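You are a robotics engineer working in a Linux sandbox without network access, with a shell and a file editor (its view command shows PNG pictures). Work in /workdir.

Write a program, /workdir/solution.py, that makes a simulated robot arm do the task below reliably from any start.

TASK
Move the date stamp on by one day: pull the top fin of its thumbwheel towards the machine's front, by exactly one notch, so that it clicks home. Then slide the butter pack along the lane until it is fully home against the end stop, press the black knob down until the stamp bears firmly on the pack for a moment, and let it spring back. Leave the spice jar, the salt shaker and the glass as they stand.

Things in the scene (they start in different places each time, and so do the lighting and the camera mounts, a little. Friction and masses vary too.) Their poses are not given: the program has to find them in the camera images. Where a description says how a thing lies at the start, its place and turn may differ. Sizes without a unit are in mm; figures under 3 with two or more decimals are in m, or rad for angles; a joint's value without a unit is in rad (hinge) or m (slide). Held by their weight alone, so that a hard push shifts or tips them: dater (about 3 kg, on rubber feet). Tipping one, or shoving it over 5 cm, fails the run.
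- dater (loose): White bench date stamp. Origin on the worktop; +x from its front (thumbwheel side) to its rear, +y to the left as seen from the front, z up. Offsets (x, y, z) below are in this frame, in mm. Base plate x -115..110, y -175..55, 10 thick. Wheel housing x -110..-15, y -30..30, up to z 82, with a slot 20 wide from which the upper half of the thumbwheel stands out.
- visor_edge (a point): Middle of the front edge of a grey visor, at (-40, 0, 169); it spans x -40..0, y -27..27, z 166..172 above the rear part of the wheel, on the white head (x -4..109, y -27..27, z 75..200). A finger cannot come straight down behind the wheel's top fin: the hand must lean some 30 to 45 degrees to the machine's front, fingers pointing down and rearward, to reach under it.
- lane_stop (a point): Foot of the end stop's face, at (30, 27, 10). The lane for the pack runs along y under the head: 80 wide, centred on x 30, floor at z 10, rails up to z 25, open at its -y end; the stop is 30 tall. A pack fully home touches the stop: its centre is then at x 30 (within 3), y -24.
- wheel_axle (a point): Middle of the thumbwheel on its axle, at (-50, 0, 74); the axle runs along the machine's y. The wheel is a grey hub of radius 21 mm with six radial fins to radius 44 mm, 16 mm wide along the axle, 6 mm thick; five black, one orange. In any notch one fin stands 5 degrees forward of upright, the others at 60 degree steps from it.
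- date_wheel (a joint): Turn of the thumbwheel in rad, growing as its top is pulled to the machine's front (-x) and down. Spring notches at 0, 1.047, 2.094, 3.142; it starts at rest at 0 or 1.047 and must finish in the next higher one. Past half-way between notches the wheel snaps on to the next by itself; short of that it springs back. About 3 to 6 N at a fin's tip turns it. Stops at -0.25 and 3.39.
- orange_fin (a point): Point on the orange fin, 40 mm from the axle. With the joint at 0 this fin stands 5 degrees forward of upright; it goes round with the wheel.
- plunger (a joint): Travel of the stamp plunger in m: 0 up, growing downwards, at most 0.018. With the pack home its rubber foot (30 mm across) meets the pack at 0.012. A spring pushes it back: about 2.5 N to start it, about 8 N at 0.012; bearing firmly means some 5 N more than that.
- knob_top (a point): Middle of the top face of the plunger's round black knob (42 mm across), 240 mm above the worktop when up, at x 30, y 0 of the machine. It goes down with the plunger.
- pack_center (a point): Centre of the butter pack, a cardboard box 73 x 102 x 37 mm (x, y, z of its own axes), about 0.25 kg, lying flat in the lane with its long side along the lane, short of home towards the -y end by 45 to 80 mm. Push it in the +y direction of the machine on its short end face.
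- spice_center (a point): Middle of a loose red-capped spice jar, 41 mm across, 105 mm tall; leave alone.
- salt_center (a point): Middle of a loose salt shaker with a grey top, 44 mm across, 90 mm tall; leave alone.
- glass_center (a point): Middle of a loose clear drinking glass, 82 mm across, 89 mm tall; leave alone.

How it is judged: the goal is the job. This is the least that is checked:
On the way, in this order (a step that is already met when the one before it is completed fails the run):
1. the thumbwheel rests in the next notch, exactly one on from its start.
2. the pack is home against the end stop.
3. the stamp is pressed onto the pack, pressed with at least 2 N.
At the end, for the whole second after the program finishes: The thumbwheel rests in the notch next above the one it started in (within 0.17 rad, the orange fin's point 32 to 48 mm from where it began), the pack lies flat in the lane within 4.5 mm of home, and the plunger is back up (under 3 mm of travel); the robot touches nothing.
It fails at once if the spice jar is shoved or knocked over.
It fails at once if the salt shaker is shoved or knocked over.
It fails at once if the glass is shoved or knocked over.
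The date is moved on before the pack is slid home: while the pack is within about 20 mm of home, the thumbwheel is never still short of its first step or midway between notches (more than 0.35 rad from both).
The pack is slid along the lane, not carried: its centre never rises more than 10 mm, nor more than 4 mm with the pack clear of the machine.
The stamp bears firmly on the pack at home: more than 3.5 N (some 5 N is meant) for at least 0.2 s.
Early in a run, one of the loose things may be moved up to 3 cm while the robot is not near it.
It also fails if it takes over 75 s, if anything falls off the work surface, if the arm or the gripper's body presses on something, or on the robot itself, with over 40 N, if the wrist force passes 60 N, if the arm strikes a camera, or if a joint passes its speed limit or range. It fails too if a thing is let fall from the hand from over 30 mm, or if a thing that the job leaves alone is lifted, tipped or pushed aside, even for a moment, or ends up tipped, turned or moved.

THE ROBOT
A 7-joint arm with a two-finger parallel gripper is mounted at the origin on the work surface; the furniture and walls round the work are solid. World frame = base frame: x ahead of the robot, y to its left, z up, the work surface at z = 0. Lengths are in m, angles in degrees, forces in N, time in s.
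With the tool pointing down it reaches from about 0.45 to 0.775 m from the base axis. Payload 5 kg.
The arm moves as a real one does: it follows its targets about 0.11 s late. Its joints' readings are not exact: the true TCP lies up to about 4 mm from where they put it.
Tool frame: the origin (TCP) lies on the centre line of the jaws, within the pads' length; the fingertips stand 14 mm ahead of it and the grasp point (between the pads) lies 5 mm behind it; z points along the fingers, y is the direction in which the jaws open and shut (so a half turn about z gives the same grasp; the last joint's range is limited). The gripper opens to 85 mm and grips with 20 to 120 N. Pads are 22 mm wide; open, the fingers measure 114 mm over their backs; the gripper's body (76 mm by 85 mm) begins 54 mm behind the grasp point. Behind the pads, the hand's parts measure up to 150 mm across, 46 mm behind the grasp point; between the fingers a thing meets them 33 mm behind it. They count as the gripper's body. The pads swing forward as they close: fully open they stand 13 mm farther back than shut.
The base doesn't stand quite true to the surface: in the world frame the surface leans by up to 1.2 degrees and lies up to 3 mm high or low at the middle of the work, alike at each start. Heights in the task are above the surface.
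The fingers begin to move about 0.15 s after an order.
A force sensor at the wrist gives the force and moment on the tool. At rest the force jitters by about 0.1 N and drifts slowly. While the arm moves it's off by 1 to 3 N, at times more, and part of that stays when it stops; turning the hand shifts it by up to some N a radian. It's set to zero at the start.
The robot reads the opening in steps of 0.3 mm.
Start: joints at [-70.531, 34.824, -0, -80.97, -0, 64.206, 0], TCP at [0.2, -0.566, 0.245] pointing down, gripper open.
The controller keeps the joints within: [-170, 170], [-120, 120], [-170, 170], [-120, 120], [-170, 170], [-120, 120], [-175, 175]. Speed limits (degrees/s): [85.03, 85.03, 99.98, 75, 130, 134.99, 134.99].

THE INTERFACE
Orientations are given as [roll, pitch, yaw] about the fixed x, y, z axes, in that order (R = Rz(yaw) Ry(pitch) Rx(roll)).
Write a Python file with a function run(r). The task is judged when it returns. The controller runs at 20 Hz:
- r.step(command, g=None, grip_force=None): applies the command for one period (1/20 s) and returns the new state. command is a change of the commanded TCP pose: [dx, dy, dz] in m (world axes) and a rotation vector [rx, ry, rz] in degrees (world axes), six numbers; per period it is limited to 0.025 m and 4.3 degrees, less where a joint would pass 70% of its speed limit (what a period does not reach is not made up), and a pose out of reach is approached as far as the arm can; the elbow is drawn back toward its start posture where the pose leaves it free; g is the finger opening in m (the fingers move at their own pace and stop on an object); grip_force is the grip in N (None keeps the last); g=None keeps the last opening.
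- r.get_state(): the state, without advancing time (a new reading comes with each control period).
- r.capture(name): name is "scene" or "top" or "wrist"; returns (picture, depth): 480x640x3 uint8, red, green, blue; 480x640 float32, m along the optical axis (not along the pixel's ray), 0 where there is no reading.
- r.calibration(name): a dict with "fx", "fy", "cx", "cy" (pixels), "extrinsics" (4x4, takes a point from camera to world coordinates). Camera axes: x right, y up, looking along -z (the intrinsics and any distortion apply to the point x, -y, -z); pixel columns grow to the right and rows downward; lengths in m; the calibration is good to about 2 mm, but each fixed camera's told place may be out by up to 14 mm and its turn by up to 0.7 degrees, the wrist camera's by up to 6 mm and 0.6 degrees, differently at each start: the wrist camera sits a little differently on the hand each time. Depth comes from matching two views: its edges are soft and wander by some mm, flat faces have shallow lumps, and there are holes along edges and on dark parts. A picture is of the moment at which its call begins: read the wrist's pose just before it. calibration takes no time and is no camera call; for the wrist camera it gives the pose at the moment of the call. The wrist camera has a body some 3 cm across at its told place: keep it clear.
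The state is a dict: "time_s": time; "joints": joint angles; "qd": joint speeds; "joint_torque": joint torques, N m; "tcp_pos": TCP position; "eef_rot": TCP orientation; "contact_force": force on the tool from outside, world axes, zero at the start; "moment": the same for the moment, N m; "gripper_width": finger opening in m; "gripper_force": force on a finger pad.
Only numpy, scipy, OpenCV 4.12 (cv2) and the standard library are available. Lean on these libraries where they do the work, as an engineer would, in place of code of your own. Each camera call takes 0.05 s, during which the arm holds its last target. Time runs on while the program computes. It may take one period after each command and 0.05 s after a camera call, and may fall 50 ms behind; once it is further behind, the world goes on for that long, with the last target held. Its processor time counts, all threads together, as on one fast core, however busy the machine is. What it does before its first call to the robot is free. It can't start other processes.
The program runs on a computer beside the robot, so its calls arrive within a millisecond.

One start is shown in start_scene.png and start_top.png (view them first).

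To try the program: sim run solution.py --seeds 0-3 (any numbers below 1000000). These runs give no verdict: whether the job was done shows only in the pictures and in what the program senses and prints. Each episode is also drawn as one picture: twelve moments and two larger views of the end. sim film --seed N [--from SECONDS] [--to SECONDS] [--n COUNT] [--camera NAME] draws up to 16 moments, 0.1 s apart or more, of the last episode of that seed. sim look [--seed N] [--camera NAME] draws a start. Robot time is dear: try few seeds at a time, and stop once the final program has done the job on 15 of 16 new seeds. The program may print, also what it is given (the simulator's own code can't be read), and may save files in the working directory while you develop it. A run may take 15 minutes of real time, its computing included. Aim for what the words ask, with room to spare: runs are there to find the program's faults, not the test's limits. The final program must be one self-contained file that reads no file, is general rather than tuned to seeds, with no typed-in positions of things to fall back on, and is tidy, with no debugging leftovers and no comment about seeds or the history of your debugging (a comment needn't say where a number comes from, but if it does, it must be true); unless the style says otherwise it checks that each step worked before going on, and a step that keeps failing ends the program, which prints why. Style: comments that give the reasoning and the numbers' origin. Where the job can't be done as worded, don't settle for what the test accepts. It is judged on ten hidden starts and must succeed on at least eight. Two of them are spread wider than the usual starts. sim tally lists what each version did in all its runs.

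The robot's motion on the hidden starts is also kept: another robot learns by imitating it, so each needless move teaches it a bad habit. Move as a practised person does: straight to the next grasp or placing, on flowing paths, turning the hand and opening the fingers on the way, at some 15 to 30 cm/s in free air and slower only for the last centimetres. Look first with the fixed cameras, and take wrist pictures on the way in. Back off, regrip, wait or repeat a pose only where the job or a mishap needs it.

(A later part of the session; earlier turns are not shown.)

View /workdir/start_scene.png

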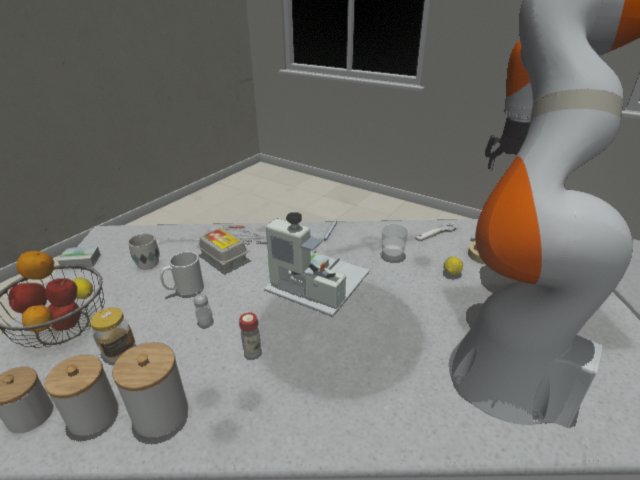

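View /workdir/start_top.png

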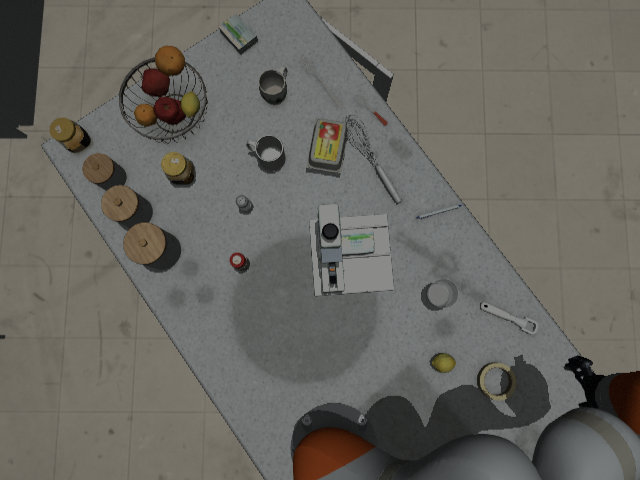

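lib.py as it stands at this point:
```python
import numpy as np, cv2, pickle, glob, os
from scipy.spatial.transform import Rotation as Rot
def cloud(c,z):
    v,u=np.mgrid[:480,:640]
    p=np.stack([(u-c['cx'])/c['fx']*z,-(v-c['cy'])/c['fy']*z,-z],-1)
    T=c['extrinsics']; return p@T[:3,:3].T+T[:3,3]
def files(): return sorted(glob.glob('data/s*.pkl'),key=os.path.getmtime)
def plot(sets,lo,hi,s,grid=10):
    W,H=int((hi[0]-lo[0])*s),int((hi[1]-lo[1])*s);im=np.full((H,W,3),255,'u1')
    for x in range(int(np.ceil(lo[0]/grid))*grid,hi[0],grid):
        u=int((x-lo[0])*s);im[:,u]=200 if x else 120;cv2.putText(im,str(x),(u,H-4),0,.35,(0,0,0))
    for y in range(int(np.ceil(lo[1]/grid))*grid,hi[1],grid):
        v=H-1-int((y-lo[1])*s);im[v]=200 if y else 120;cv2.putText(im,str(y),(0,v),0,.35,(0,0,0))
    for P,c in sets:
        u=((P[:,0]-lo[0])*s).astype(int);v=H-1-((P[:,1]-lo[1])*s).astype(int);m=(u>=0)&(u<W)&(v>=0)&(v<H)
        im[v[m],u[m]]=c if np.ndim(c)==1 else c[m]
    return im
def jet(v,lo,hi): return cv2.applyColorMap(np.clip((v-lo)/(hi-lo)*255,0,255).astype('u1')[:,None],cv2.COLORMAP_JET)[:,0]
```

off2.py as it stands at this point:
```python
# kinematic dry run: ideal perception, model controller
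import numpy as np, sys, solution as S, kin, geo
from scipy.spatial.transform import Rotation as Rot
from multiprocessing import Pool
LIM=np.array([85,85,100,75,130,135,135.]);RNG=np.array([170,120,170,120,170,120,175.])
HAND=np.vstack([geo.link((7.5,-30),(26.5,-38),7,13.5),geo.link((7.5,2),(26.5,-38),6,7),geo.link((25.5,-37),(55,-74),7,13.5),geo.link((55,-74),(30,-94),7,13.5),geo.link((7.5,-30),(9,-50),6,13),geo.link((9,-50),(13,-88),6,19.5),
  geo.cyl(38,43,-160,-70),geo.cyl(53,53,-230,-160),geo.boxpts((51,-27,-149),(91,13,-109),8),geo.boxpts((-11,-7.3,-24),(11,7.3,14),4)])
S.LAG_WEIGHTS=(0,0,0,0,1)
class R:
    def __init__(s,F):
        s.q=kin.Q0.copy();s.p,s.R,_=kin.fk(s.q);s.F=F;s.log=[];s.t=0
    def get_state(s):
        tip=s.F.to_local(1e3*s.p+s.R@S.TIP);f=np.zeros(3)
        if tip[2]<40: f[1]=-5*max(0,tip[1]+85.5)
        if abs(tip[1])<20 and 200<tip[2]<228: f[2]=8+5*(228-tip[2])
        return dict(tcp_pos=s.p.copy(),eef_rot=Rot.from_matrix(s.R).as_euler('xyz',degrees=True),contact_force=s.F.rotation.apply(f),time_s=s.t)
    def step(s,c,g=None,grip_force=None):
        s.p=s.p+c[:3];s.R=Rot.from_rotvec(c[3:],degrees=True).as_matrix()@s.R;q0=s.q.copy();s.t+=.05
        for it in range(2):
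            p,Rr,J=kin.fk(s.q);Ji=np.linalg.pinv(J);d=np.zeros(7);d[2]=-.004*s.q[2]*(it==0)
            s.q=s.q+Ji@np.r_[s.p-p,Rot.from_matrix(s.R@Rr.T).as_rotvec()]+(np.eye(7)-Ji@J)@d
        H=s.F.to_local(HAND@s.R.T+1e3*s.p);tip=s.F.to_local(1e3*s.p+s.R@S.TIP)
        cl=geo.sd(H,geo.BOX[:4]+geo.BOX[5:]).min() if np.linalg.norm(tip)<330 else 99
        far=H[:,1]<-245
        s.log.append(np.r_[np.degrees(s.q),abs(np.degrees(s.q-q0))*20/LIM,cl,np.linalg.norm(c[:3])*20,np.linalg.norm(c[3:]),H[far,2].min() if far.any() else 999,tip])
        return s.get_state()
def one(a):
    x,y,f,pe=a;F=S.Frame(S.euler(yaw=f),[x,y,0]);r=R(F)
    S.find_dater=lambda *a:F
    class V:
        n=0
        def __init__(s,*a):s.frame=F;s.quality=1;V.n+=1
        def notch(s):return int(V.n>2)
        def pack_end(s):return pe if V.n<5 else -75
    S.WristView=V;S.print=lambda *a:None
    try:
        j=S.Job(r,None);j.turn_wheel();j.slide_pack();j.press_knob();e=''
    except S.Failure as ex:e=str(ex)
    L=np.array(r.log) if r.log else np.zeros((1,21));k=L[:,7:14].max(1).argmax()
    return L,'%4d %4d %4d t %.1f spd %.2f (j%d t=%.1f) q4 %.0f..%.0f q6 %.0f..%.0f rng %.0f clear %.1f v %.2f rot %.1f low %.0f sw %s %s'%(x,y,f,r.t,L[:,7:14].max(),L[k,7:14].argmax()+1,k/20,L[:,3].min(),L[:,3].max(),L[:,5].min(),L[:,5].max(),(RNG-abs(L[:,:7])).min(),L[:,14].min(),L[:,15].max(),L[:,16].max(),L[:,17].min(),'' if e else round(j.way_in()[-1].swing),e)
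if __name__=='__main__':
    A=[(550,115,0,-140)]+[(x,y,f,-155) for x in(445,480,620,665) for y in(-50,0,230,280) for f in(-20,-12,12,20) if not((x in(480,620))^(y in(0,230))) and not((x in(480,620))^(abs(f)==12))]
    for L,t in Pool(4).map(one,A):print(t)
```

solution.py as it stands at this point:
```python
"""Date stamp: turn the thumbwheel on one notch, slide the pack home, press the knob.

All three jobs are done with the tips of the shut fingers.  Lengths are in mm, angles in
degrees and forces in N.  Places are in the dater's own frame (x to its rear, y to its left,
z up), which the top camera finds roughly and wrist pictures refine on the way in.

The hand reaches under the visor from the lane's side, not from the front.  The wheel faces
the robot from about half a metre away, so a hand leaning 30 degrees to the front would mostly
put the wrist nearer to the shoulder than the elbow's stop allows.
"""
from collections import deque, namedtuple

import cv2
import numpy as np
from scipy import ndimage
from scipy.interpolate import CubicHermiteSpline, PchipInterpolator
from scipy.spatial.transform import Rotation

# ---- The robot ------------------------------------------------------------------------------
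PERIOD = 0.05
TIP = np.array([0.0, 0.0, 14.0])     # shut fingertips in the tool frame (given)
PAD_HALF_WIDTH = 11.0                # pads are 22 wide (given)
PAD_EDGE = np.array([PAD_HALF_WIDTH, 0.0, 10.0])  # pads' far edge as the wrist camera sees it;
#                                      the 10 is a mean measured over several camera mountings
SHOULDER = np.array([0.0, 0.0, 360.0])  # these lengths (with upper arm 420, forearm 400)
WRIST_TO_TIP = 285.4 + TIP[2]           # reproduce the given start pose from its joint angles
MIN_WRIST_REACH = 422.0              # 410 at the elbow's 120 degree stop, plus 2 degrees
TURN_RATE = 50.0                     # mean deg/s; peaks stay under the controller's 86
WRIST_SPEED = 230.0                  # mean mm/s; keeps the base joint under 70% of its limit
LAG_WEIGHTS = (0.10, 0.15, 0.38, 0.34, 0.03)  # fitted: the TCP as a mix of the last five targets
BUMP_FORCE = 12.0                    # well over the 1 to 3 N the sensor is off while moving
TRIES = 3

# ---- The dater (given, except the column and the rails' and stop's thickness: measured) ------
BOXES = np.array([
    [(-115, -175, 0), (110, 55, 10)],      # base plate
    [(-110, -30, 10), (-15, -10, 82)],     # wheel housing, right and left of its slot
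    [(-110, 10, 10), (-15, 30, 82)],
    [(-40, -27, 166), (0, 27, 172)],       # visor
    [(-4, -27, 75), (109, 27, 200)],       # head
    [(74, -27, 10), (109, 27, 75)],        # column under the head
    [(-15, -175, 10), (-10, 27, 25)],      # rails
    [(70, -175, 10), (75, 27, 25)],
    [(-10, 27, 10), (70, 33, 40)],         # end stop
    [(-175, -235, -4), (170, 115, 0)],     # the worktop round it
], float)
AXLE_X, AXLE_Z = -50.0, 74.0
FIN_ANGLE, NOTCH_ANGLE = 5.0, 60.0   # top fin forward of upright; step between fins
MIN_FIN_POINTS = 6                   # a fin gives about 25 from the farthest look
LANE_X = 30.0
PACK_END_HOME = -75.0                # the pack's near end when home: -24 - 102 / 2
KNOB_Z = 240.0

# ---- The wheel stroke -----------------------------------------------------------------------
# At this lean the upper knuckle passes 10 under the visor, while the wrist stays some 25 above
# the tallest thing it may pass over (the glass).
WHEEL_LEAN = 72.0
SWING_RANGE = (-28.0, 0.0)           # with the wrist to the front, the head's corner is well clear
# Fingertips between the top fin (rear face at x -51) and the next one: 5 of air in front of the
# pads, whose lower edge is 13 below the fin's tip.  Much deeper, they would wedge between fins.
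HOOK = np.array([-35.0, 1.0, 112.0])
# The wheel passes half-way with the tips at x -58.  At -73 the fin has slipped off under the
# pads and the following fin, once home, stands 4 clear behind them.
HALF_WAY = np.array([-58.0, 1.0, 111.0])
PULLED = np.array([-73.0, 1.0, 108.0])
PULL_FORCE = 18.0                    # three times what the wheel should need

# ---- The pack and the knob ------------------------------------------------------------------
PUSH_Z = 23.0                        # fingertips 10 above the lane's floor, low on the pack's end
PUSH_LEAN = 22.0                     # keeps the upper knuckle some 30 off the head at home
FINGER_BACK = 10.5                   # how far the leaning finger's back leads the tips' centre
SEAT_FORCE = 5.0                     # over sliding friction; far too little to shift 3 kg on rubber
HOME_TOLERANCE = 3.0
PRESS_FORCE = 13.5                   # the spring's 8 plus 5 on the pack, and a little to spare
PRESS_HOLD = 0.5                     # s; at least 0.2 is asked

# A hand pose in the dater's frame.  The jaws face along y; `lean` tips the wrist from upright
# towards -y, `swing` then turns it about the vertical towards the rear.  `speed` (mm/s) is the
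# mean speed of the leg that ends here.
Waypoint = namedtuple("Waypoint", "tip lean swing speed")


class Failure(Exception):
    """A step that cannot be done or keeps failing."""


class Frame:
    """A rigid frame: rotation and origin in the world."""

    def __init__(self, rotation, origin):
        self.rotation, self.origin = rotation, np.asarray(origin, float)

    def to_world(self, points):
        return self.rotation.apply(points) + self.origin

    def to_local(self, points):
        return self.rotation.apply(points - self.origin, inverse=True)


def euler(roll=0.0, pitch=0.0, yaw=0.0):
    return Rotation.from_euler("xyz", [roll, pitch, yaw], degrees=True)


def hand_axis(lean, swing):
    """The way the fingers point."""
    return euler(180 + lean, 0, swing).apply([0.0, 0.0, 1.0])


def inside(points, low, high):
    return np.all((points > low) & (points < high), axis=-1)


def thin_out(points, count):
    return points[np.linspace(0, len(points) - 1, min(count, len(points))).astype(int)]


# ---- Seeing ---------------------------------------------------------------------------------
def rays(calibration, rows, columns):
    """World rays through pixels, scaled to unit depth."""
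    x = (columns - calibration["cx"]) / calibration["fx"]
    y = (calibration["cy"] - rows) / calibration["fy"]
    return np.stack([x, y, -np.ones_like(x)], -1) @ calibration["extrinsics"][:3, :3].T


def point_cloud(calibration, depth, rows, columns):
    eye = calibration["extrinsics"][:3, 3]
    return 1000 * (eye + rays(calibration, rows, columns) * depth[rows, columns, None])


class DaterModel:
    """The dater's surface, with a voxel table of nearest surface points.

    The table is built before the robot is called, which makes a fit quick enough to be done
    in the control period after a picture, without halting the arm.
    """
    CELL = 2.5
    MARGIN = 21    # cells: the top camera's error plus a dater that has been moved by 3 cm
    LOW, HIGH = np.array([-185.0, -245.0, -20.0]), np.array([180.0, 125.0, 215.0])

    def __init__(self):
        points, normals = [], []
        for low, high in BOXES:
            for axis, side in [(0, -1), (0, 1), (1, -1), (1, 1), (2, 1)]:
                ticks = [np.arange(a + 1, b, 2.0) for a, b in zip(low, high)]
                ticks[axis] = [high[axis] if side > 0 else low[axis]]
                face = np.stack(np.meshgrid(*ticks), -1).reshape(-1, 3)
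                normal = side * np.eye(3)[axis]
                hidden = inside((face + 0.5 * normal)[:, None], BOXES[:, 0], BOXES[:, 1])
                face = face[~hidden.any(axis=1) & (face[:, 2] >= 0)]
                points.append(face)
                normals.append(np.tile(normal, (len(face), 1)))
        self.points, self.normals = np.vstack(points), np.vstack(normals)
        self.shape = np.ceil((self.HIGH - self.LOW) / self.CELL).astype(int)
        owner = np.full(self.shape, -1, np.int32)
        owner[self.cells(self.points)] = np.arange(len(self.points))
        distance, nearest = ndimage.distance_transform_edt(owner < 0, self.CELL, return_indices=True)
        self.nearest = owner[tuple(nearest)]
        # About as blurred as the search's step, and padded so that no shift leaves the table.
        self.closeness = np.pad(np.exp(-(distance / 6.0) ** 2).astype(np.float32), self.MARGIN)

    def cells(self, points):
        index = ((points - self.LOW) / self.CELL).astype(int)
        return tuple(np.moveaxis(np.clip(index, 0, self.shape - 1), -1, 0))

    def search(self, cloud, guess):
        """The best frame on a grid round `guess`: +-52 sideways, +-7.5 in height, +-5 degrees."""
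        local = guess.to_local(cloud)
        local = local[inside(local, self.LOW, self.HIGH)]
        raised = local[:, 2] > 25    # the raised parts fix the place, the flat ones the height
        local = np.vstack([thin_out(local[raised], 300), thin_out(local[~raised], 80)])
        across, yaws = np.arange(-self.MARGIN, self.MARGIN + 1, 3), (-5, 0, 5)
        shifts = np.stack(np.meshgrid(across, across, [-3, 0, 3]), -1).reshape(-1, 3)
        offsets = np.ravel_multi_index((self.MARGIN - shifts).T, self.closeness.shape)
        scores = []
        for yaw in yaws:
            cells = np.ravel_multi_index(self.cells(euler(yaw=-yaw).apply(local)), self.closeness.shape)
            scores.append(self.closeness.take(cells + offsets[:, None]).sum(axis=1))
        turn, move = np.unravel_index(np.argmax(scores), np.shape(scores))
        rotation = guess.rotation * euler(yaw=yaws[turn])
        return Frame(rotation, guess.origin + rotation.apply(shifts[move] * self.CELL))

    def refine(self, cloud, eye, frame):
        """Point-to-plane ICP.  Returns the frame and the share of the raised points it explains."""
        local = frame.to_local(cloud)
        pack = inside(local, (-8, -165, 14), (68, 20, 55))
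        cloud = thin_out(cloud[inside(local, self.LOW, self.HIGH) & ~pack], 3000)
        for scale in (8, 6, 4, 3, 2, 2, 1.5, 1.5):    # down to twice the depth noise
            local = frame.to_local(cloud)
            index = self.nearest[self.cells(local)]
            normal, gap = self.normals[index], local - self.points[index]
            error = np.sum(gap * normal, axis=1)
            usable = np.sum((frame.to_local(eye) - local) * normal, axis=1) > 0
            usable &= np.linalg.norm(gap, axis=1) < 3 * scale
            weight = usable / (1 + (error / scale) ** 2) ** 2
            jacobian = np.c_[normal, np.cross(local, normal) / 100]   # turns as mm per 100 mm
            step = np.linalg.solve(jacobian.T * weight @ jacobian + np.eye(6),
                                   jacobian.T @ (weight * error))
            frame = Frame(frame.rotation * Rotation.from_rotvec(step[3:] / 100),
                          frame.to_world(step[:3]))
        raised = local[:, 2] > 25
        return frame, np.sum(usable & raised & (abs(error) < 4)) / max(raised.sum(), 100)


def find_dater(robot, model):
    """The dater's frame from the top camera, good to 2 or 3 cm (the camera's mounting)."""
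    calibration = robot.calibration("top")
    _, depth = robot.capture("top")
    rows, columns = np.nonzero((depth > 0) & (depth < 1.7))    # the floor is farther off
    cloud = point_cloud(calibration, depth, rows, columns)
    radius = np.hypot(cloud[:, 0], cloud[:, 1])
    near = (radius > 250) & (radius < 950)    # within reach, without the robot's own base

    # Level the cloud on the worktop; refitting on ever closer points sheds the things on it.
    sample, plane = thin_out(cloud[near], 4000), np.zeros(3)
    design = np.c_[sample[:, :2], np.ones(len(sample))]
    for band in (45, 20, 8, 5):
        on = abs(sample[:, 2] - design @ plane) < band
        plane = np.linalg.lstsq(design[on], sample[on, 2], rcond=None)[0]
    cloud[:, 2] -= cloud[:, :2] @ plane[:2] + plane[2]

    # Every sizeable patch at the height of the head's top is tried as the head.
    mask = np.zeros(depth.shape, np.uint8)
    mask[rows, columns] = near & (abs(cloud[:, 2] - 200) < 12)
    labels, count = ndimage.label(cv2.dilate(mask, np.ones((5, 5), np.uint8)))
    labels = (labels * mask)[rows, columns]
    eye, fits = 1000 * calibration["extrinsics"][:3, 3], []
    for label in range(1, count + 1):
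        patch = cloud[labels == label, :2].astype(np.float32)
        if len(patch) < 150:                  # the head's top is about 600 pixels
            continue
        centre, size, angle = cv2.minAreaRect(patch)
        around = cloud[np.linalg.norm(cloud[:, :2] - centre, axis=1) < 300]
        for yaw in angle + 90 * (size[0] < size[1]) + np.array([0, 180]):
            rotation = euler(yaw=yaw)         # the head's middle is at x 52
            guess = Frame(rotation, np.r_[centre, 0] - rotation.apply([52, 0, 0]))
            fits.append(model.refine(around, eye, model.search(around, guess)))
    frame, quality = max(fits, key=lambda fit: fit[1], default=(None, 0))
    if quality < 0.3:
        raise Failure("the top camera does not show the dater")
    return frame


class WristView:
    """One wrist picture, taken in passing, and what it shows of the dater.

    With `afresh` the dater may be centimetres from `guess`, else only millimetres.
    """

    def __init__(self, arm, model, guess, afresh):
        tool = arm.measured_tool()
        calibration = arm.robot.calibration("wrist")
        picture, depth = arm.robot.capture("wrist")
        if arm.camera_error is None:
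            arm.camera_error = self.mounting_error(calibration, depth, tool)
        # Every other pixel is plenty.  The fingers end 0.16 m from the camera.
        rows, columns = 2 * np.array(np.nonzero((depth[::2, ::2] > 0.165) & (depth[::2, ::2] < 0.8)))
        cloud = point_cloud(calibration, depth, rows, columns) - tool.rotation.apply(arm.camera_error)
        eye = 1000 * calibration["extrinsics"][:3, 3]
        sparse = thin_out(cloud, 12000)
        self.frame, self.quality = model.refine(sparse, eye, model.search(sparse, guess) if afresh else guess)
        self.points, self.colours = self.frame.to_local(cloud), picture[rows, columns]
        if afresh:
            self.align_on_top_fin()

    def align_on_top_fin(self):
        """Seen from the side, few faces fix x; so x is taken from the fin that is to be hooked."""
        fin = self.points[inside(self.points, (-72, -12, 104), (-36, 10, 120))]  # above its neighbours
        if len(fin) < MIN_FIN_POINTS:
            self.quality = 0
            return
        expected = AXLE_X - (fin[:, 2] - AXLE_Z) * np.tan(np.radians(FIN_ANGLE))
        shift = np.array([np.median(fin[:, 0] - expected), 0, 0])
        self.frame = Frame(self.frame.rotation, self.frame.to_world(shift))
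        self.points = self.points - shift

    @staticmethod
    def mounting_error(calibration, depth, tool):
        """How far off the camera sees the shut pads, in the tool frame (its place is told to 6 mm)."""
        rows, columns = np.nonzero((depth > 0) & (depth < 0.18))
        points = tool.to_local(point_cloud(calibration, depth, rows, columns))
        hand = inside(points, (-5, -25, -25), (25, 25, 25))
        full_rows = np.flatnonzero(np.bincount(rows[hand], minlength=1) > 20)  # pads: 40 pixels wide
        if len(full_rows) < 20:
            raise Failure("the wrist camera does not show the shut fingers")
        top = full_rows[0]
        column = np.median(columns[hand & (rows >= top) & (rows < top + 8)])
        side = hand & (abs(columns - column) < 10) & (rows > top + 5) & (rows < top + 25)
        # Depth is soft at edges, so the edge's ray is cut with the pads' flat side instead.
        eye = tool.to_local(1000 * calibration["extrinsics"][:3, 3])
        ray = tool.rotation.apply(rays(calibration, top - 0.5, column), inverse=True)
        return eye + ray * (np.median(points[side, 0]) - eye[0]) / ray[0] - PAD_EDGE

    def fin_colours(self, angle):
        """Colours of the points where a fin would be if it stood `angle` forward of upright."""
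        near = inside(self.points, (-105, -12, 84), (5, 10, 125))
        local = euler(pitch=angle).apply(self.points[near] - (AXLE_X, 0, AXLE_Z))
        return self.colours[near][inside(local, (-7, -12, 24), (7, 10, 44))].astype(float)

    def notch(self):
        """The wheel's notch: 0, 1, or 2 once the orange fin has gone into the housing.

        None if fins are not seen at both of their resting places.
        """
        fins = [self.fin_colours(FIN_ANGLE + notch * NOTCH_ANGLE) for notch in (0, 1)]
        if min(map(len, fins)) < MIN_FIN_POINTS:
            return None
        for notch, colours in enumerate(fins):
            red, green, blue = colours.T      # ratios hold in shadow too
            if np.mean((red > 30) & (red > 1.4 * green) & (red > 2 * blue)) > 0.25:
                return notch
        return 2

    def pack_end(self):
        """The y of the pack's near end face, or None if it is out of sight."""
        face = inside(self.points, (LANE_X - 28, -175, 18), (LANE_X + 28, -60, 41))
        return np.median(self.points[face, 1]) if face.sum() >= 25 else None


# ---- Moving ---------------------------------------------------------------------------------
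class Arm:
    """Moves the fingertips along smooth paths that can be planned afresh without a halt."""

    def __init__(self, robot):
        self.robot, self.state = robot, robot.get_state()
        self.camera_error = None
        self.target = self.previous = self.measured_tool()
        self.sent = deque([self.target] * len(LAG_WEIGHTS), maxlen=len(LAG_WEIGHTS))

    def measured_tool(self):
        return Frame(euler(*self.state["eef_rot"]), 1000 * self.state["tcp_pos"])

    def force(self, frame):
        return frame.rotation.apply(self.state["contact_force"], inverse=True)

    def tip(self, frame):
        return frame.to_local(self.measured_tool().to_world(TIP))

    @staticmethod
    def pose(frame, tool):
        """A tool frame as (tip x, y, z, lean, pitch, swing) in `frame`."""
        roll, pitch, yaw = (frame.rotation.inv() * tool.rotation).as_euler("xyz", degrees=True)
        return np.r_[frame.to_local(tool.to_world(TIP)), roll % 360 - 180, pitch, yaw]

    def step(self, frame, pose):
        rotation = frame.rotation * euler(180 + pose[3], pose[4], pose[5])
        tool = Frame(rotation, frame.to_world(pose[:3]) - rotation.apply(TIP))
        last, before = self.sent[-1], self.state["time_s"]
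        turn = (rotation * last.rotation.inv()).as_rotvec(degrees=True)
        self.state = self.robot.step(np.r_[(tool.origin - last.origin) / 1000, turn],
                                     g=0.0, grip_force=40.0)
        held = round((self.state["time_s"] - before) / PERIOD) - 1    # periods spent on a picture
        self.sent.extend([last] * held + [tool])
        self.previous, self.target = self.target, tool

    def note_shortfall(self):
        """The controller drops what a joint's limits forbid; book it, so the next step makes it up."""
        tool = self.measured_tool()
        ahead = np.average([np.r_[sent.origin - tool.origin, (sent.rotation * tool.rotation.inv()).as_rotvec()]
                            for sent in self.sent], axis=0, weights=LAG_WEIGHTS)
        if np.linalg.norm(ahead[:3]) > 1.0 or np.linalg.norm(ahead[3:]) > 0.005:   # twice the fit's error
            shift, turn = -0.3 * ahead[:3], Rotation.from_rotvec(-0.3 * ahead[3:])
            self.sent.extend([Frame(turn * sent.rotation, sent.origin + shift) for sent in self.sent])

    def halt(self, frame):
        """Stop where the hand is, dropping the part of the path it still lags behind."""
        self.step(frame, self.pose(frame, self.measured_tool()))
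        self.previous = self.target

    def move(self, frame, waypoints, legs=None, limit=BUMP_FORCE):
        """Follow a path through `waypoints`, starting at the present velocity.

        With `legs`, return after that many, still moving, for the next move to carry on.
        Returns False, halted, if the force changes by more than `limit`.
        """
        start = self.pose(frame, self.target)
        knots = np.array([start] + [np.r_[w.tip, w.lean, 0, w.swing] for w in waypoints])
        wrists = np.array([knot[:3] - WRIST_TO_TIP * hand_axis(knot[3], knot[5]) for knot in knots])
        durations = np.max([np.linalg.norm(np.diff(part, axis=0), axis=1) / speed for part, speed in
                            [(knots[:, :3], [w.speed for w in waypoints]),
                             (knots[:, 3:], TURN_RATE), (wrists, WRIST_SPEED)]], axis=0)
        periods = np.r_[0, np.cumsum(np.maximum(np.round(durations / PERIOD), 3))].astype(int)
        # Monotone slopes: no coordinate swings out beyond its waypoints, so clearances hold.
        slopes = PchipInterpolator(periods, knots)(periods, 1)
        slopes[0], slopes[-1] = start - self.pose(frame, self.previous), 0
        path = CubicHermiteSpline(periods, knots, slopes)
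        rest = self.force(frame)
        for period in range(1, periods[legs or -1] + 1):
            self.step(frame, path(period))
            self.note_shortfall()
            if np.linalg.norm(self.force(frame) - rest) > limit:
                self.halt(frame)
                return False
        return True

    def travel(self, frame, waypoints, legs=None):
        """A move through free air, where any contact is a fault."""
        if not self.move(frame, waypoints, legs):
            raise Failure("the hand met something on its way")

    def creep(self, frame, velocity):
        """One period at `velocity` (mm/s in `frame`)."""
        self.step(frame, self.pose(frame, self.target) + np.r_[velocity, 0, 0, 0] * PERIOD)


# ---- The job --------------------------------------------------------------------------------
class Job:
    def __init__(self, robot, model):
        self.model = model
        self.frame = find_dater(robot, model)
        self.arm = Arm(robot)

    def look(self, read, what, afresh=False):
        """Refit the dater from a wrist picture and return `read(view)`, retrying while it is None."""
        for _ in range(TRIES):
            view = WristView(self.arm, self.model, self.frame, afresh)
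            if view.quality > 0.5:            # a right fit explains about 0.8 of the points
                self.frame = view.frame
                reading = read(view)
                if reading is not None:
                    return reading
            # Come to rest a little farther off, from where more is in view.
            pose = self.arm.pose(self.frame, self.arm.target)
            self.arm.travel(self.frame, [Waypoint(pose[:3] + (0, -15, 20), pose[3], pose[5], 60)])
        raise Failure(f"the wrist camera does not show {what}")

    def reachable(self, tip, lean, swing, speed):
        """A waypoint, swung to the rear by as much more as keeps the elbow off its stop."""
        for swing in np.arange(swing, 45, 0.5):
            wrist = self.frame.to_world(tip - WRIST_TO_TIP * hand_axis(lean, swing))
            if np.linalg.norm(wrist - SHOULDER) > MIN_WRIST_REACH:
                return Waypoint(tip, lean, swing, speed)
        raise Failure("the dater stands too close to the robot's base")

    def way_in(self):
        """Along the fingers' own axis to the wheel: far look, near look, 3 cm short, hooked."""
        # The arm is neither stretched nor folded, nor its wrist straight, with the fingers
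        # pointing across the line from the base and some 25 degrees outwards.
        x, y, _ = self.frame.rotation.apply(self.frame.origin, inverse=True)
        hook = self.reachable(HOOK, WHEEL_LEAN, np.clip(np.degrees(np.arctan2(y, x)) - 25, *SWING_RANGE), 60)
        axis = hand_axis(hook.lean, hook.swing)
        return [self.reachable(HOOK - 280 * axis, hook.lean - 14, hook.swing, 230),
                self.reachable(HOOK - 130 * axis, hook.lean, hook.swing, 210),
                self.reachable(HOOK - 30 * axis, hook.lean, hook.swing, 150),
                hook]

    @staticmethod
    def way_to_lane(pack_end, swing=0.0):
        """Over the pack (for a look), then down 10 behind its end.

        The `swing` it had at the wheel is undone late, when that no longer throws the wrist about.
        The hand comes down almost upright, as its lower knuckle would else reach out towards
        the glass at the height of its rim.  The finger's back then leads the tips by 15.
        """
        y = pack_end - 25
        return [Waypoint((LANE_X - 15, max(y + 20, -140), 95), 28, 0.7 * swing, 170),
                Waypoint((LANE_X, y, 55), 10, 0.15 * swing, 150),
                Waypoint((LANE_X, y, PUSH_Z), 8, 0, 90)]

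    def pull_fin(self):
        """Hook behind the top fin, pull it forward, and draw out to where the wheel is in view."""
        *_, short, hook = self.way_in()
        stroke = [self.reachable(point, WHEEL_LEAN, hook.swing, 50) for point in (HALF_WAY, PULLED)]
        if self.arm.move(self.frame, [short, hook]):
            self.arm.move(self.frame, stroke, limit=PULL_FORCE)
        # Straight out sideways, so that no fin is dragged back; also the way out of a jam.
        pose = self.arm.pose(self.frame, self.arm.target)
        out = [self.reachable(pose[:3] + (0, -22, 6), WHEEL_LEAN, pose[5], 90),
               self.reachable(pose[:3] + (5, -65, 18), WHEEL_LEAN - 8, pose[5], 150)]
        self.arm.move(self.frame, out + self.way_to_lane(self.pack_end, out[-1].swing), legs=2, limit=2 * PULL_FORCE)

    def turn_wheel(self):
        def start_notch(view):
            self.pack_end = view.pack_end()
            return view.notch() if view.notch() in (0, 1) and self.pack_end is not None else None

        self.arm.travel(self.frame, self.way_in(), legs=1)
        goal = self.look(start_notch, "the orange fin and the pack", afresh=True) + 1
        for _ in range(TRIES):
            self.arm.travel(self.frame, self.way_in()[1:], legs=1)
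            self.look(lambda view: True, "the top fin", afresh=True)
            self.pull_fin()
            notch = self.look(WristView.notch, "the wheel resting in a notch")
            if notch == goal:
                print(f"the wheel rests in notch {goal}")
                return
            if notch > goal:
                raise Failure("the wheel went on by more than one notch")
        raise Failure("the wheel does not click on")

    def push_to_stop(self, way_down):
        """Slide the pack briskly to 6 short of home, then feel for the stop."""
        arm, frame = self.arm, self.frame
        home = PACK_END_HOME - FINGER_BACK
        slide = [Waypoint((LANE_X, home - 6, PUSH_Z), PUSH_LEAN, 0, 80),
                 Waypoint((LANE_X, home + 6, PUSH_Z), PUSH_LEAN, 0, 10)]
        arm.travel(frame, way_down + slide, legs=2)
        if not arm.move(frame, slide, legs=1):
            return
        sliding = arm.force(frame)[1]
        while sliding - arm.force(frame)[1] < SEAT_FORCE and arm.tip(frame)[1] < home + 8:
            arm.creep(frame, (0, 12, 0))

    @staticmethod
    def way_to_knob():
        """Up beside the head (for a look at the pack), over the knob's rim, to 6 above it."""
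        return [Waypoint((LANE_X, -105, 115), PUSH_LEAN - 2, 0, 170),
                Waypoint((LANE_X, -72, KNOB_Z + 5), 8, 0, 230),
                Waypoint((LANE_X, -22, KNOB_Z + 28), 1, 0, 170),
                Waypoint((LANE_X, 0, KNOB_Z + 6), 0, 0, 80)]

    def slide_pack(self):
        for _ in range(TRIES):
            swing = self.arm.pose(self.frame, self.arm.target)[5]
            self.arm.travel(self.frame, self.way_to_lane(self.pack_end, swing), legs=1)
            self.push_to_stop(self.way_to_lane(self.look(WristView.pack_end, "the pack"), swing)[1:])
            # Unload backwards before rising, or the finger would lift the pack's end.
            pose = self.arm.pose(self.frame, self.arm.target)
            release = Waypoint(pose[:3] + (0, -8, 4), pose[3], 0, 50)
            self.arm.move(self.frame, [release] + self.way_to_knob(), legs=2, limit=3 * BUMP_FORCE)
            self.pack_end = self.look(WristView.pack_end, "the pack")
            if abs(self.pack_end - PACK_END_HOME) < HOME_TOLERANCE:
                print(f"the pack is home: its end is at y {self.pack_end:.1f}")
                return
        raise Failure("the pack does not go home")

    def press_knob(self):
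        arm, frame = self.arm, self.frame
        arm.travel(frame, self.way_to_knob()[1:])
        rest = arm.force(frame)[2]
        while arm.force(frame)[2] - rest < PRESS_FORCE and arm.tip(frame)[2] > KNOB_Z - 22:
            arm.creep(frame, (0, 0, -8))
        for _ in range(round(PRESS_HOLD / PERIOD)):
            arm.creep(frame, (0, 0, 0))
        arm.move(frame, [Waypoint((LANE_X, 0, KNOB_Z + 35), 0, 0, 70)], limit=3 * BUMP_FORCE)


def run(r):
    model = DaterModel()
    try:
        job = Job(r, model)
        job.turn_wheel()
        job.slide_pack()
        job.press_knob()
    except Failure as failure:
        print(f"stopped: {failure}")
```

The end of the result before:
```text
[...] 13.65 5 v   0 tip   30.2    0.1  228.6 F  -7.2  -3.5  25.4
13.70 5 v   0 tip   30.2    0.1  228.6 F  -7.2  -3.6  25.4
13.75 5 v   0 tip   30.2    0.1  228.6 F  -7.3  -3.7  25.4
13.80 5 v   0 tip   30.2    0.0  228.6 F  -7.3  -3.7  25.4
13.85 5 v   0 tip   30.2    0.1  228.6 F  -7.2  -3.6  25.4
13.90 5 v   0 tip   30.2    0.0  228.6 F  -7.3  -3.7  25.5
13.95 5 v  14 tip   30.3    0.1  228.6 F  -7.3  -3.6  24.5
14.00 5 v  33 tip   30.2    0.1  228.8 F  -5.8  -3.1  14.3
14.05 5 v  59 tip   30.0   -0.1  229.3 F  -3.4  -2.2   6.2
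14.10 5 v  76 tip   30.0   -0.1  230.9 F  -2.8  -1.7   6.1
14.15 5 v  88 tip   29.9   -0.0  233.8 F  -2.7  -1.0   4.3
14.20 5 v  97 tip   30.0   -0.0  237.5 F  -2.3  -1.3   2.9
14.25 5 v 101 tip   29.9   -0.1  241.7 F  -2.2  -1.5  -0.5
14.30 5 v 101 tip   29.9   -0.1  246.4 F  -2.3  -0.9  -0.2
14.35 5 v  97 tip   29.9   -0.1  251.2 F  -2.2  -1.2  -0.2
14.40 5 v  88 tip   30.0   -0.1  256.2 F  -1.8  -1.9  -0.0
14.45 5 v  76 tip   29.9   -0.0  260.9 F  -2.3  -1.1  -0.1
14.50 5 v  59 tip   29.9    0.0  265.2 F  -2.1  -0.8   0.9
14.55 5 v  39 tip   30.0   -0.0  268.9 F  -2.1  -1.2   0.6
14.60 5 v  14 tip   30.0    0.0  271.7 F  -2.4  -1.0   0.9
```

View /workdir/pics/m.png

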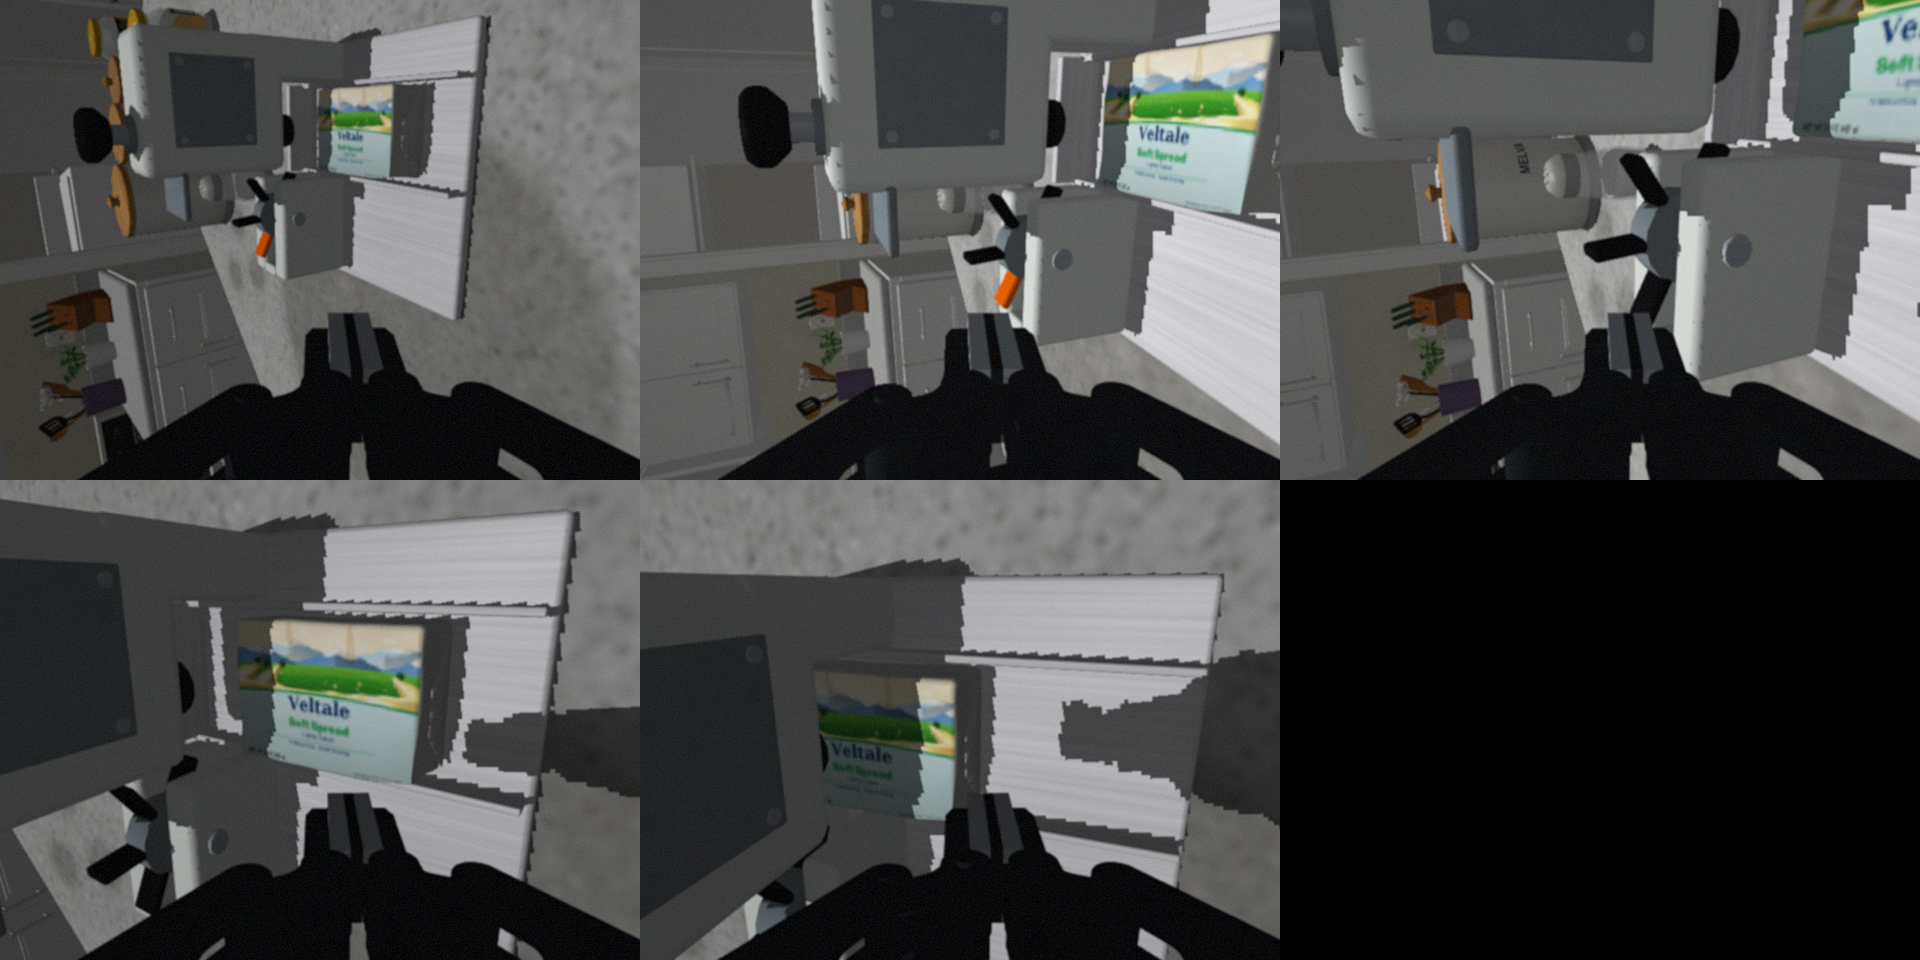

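```bash
cd /workdir; python3 - <<'E'
s=open('solution.py').read()
def rep(a,b):
    global s
    assert s.count(a)==1,(s.count(a),a); s=s.replace(a,b)
rep("PULL_FORCE = 18.0                    # three times what the wheel should need","PULL_FORCE = 20.0                    # a jam; hooked 13 below the tip, the wheel takes about 11")
a=s.index("FINGER_BACK =");b=s.index("# A hand pose in")
s=s[:a]+'''FINGER_BACK = 9.5                    # measured: how far the leaning finger's back leads the tips
SEAT_FORCE = 3.0                     # over sliding; the arm's lag then takes it to about 10
HOME_TOLERANCE = 3.0
FOOT_TRAVEL = 12.0                   # plunger travel at which the foot meets the pack (given)
SPRING_RATE = (8.0 - 2.5) / FOOT_TRAVEL
PRESS_FORCE = 5.5                    # on the pack; "some 5" with a little to spare
PRESS_HOLD = 0.5                     # s; at least 0.2 is asked
STIFFNESS = 25.0                     # N per commanded mm on the pack; measured 22, higher is stabler

'''+s[b:]
rep('''    def note_shortfall(self):''','''    def lagged_target(self):
        """The targets so far, mixed as the lagging arm has taken them up."""
        return np.average([sent.origin for sent in self.sent], axis=0, weights=LAG_WEIGHTS)

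    def note_shortfall(self):''')
rep('''        ahead = np.average([np.r_[sent.origin - tool.origin, (sent.rotation * tool.rotation.inv()).as_rotvec()]
                            for sent in self.sent], axis=0, weights=LAG_WEIGHTS)
        if np.linalg.norm(ahead[:3]) > 1.0 or np.linalg.norm(ahead[3:]) > 0.005:   # twice the fit's error
            shift, turn = -0.3 * ahead[:3], Rotation.from_rotvec(-0.3 * ahead[3:])
            self.sent.extend([Frame(turn * sent.rotation, sent.origin + shift) for sent in self.sent])
''','''        expected = self.lagged_target()
        shift = tool.origin - expected.origin
        turn = (tool.rotation * expected.rotation.inv()).as_rotvec(degrees=True)
        if np.linalg.norm(shift) > 1.0 or np.linalg.norm(turn) > 0.3:    # beyond the lag fit's error
            turn = Rotation.from_rotvec(0.3 * turn, degrees=True)        # a share per period: no jerk
            self.sent.extend([Frame(turn * sent.rotation, sent.origin + 0.3 * shift) for sent in self.sent])
''')
rep('''        return np.average([sent.origin for sent in self.sent], axis=0, weights=LAG_WEIGHTS)
''','''        return Frame(Rotation.concatenate([sent.rotation for sent in self.sent]).mean(LAG_WEIGHTS),
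                     np.average([sent.origin for sent in self.sent], axis=0, weights=LAG_WEIGHTS))
''')
rep("to 6 short of home","to 4 short of home")
rep('''(LANE_X, home - 6, PUSH_Z), PUSH_LEAN, 0, 80),
                 Waypoint((LANE_X, home + 6, PUSH_Z), PUSH_LEAN, 0, 10)]''','''(LANE_X, home - 4, PUSH_Z), PUSH_LEAN, 0, 80),
                 Waypoint((LANE_X, home + 4, PUSH_Z), PUSH_LEAN, 0, 8)]''')
rep("arm.creep(frame, (0, 12, 0))","arm.creep(frame, (0, 8, 0))")
a=s.index('        """Up beside the head');b=s.index('    def slide_pack')
s=s[:a]+'''        """Up beside the head (for a look at the pack), over the knob's rim, and down on to it."""
        return [Waypoint((LANE_X, -105, 115), PUSH_LEAN - 2, 0, 170),
                Waypoint((LANE_X, -52, KNOB_Z + 24), 4, 0, 210),
                Waypoint((LANE_X, 0, KNOB_Z + 7), 0, 0, 110)]

'''+s[b:]
a=s.index('    def press_knob');b=s.index('def run(r)')
s=s[:a]+'''    def bear_on_pack(self):
        """Creep on until the foot meets the pack, and hold PRESS_FORCE on it.  True if that was done."""
        arm, frame = self.arm, self.frame
        spring, firm = [], 0
        for _ in range(round(4.0 / PERIOD)):
            depth = KNOB_Z - arm.tip(frame)[2]
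            if depth > FOOT_TRAVEL + 4.5:     # nearly at the plunger's own stop: no pack under it
                return False
            # The first readings hold only the spring and the sensor's offset; both are taken out.
            level = arm.force(frame)[2] - SPRING_RATE * depth
            spring = (spring + [level])[:6]
            on_pack = level - np.median(spring)
            firm = firm + 1 if on_pack > PRESS_FORCE - 1 else 0
            if firm * PERIOD > PRESS_HOLD:
                print(f"the stamp bears on the pack with {on_pack:.1f} N at {depth:.1f} mm")
                return True
            if on_pack < 1.5:
                arm.creep(frame, (0, 0, -3.5))
            else:
                # Correct from the target the arm has reached so far, so that its lag adds no force.
                pose = arm.pose(frame, arm.target)
                pose[2] = arm.pose(frame, arm.lagged_target())[2] - (PRESS_FORCE - on_pack) / STIFFNESS
                arm.step(frame, pose)
        return False

    def press_knob(self):
        # Briskly through the spring's travel, to 3 short of the pack: more than the height's error.
        stroke = Waypoint((LANE_X, 0, KNOB_Z - FOOT_TRAVEL + 3), 0, 0, 35)
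        lift = Waypoint((LANE_X, 0, KNOB_Z + 40), 0, 0, 80)
        way_down = self.way_to_knob()[1:]
        for _ in range(TRIES):
            self.arm.travel(self.frame, way_down + [stroke], legs=len(way_down))
            self.arm.move(self.frame, [stroke], limit=BUMP_FORCE + 8)    # the spring gives 8
            pressed = self.bear_on_pack()
            self.arm.move(self.frame, [lift], limit=3 * BUMP_FORCE)
            height = self.look(WristView.knob_height, "the knob")
            if pressed and height > KNOB_Z - 3:
                print(f"the knob is back up: its top is at z {height:.1f}")
                return
            way_down = way_down[-1:]
        raise Failure("the knob does not spring back" if pressed else "the stamp does not bear on the pack")


'''+s[b:]
rep('''

# ---- Moving ---''','''
    def knob_height(self):
        """The z of the knob's top, seen from above, or None if it is out of sight."""
        top = inside(self.points, (LANE_X - 12, -12, KNOB_Z - 22), (LANE_X + 14, 12, KNOB_Z + 10))
        return np.median(self.points[top, 2]) if top.sum() >= 25 else None


# ---- Moving ---''')
open('solution.py','w').write(s)
s=open('off2.py').read()
s=s.replace("        def notch(s)","        def knob_height(s):return 240\n        def notch(s)").replace("200<tip[2]<228: f[2]=8+5*(228-tip[2])","200<tip[2]<240: f[2]=2.5+.46*(240-tip[2])+22*max(0,228-tip[2])")
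open('off2.py','w').write(s)
E
OMP_NUM_THREADS=1 python3 off2.py | head -9
cat > summ.py <<'E'
from lib import *
import sys
for f in sys.argv[1:]:
    st,sh,vw=pickle.load(open(f,'rb'));A=[]
    for c,s,k in st:
        o,R=vw[max(k-1,0)];Rt=Rot.from_euler('xyz',s['eef_rot'],degrees=True).as_matrix()
        A.append(np.r_[s['time_s'],k,(s['tcp_pos']*1e3+Rt[:,2]*14-o)@R,s['contact_force']@R,s['joints']])
    A=np.array(A);out=f[3:]+' org %s'%vw[1][0][:2].round()
    w=A[(A[:,3]>-25)&(A[:,4]<130)&(A[:,2]<-25)]
    b=w[:5,5:8].mean(0);F=w[:,5:8]-b;n=np.linalg.norm(F,axis=1);ent=n[w[:,2]>-37].max()
    out+=' | entry %.1f touch x %.1f pull %s late %.1f hook %s'%(ent,w[np.argmax(F[:,0]>2),2],F[n.argmax()].round(1),n[w[:,2]<-70].max(),w[np.argmax(w[:,2]<-36),3:5].round(1))
    p=A[(A[:,4]<30)&(A[:,3]>-100)];F=p[:,5:8]-p[3:8,5:8].mean(0);i=F[:,1].argmin();out+=' | seat y %.1f F %s'%(p[i,3],F[i].round(1))
    k=A[(A[:,4]>215)&(A[:,4]<262)&(abs(A[:,3])<25)];f0=k[k[:,4]>243][:,7];f0=np.median(f0);d=k[:,7]-f0
    out+=' | knob z %.1f peak %.1f hold %.1f n>11.8 %d | q4 %.0f q6 %.0f T %.1f'%(k[:,4].min(),d.max(),np.median(d[d>10]),(d>11.8).sum(),A[:,11].min(),A[:,13].min(),A[-1,0])
    print(out)
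E
cat > go.sh <<'E'
cd /workdir; cat solution.py wrap.py > dev.py; sim run dev.py --seeds $1 > out.txt; grep -v drawn out.txt; python3 summ.py $(grep -o 'ex/r[0-9_]*.pkl' out.txt)
E
bash go.sh 1-3
```

```text
 550  115    0 t 12.9 spd 0.57 (j1 t=5.8) q4 -110..-79 q6 42..74 rng 10 clear 8.1 v 0.30 rot 3.0 low 132 sw -13 
 445  -50  -20 t 12.3 spd 0.53 (j1 t=5.3) q4 -118..-81 q6 31..79 rng 2 clear 7.4 v 0.28 rot 3.6 low 91 sw -9 
 445  -50   20 t 12.8 spd 0.40 (j7 t=0.6) q4 -104..-70 q6 48..97 rng 16 clear 7.3 v 0.23 rot 3.6 low 91 sw -28 
 445  280  -20 t 13.8 spd 0.68 (j1 t=6.8) q4 -122..-81 q6 11..66 rng -2 clear 5.8 v 0.30 rot 3.0 low 91 sw 16 
 445  280   20 t 13.6 spd 0.60 (j1 t=6.3) q4 -115..-81 q6 39..74 rng 5 clear 7.4 v 0.30 rot 3.0 low 91 sw -13 
 480    0  -12 t 12.5 spd 0.55 (j1 t=5.2) q4 -118..-81 q6 35..76 rng 2 clear 7.4 v 0.30 rot 3.3 low 91 sw -13 
 480    0   12 t 12.7 spd 0.45 (j1 t=5.3) q4 -111..-81 q6 46..84 rng 9 clear 7.3 v 0.28 rot 3.5 low 91 sw -28 
 480  230  -12 t 13.4 spd 0.68 (j1 t=6.5) q4 -118..-81 q6 23..67 rng 2 clear 7.4 v 0.30 rot 3.0 low 91 sw 1 
 480  230   12 t 13.5 spd 0.59 (j1 t=6.1) q4 -114..-81 q6 38..74 rng 6 clear 7.4 v 0.31 rot 3.0 low 91 sw -11 
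seed 1: ran (14.85 s)
  peaks (forces smoothed over 0.04 s; joint_speed as a share of its limit): {'wrist_N': 16.34, 'joint_speed': 0.54}
  printed:
    t 2.65 q 0.88 fin [454.1 207.7 105.4] [-0.4  0.6 10.4] notch 0 [29, 40] pack -125.0 [-2.8 -3.9 -2.5]
    t 3.35 q 0.89 fin [455.6 208.1 105.4] [-0.4  0.4 10.3] notch 0 [73, 107] pack -125.0 
    t 5.85 q 0.81 fin [455.3 207.9 105.3] [-0.5  0.3 10.5] notch 1 [145, 122] pack None 
    the wheel rests in notch 1
    t 6.65 q 0.90 fin [457.6 206.  106. ] [-0.4  0.7 10.5] notch 1 [34, 29] pack -125.1 
    t 9.75 q 0.79 fin [461.8 206.5 106.4] [-0.4  0.8 10.6] notch None [0, 0] pack -74.3 
    the pack is home: its end is at y -74.3
    the stamp bears on the pack with 5.6 N at 10.6 mm
    t 13.50 q 0.59 fin [465.8 205.7 107.1] [-0.3  0.8 12.4] notch None [0, 0] pack -106.8 
    the knob is back up: its top is at z 239.4
    /workdir/ex/r18308_1428.pkl
seed 2: ran (14.6 s)
  peaks (forces smoothed over 0.04 s; joint_speed as a share of its limit): {'wrist_N': 15.53, 'joint_speed': 0.52}
  printed:
    t 2.35 q 0.88 fin [548.6 121.  103. ] [-1.   0.6 -9.5] notch 1 [16, 51] pack -148.2 [-5.3  1.9 -0.1]
    t 3.10 q 0.91 fin [547.6 121.2 104.2] [-1.   0.6 -9.5] notch 1 [74, 99] pack -145.0 
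    t 5.60 q 0.83 fin [548.  120.9 104.7] [-1.1  0.6 -9.3] notch 2 [203, 176] pack None 
    the wheel rests in notch 2
    t 6.35 q 0.86 fin [552.4 119.3 105. ] [-1.   0.7 -9.5] notch 2 [190, 85] pack -147.9 
    t 9.60 q 0.73 fin [557.8 118.3 105.3] [-1.   0.6 -9.4] notch None [1, 0] pack -74.2 
    the pack is home: its end is at y -74.2
    the stamp bears on the pack with 5.5 N at 9.5 mm
    t 13.25 q 0.75 fin [546.8 113.2 105.7] [-0.9  0.6 -2.2] notch None [0, 0] pack -132.0 
    the knob is back up: its top is at z 240.8
    /workdir/ex/r18309_1429.pkl
seed 3: ran (14.6 s)
  peaks (forces smoothed over 0.04 s; joint_speed as a share of its limit): {'wrist_N': 15.07, 'joint_speed': 0.51}
  printed:
    t 2.05 q 0.89 fin [506.6  83.9 107. ] [-0.3  0.6  2. ] notch 0 [20, 34] pack -137.6 [-0.   1.2 -3.9]
    t 2.85 q 0.92 fin [507.4  83.6 106.7] [-0.4  0.4  1.9] notch 0 [63, 107] pack -137.4 
    t 5.35 q 0.89 fin [507.7  83.1 106.4] [-0.4  0.4  2. ] notch 1 [142, 67] pack None 
    the wheel rests in notch 1
    t 6.15 q 0.91 fin [509.1  81.6 107.2] [-0.3  0.8  2. ] notch None [0, 7] pack -137.7 
    t 9.25 q 0.84 fin [511.9  81.3 107.3] [-0.4  0.8  2.2] notch None [0, 0] pack -74.4 
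    the pack is home: its end is at y -74.4
    the stamp bears on the pack with 5.6 N at 10.7 mm
    t 13.25 q 0.77 fin [516.1  80.  107. ] [-0.3  0.8  3.8] notch None [0, 0] pack -76.3 
    the knob is back up: its top is at z 239.9
    /workdir/ex/r18308_1430.pkl
3 run
r18308_1428.pkl org [504. 216.] | entry 0.9 touch x -39.5 pull [10.8  3.4 -4.6] late 2.1 hook [-22.8 119.9] | seat y -82.9 F [-1.9 -7.1  2.3] | knob z 229.4 peak 15.6 hold 13.1 n>11.8 12 | q4 -112 q6 41 T 13.5
r18309_1429.pkl org [596. 111.] | entry 1.0 touch x -39.8 pull [12.   4.7 -4.8] late 1.9 hook [-23.3 119.9] | seat y -83.4 F [-2.5 -9.   3.6] | knob z 230.5 peak 13.9 hold 13.0 n>11.8 14 | q4 -104 q6 43 T 13.2
r18308_1430.pkl org [557.  84.] | entry 3.5 touch x -35.9 pull [10.2  0.9 -3.1] late 2.0 hook [-22.1 119.9] | seat y -84.1 F [-1.4 -6.4  1.6] | knob z 229.3 peak 14.8 hold 13.2 n>11.8 16 | q4 -109 q6 46 T 13.2
```

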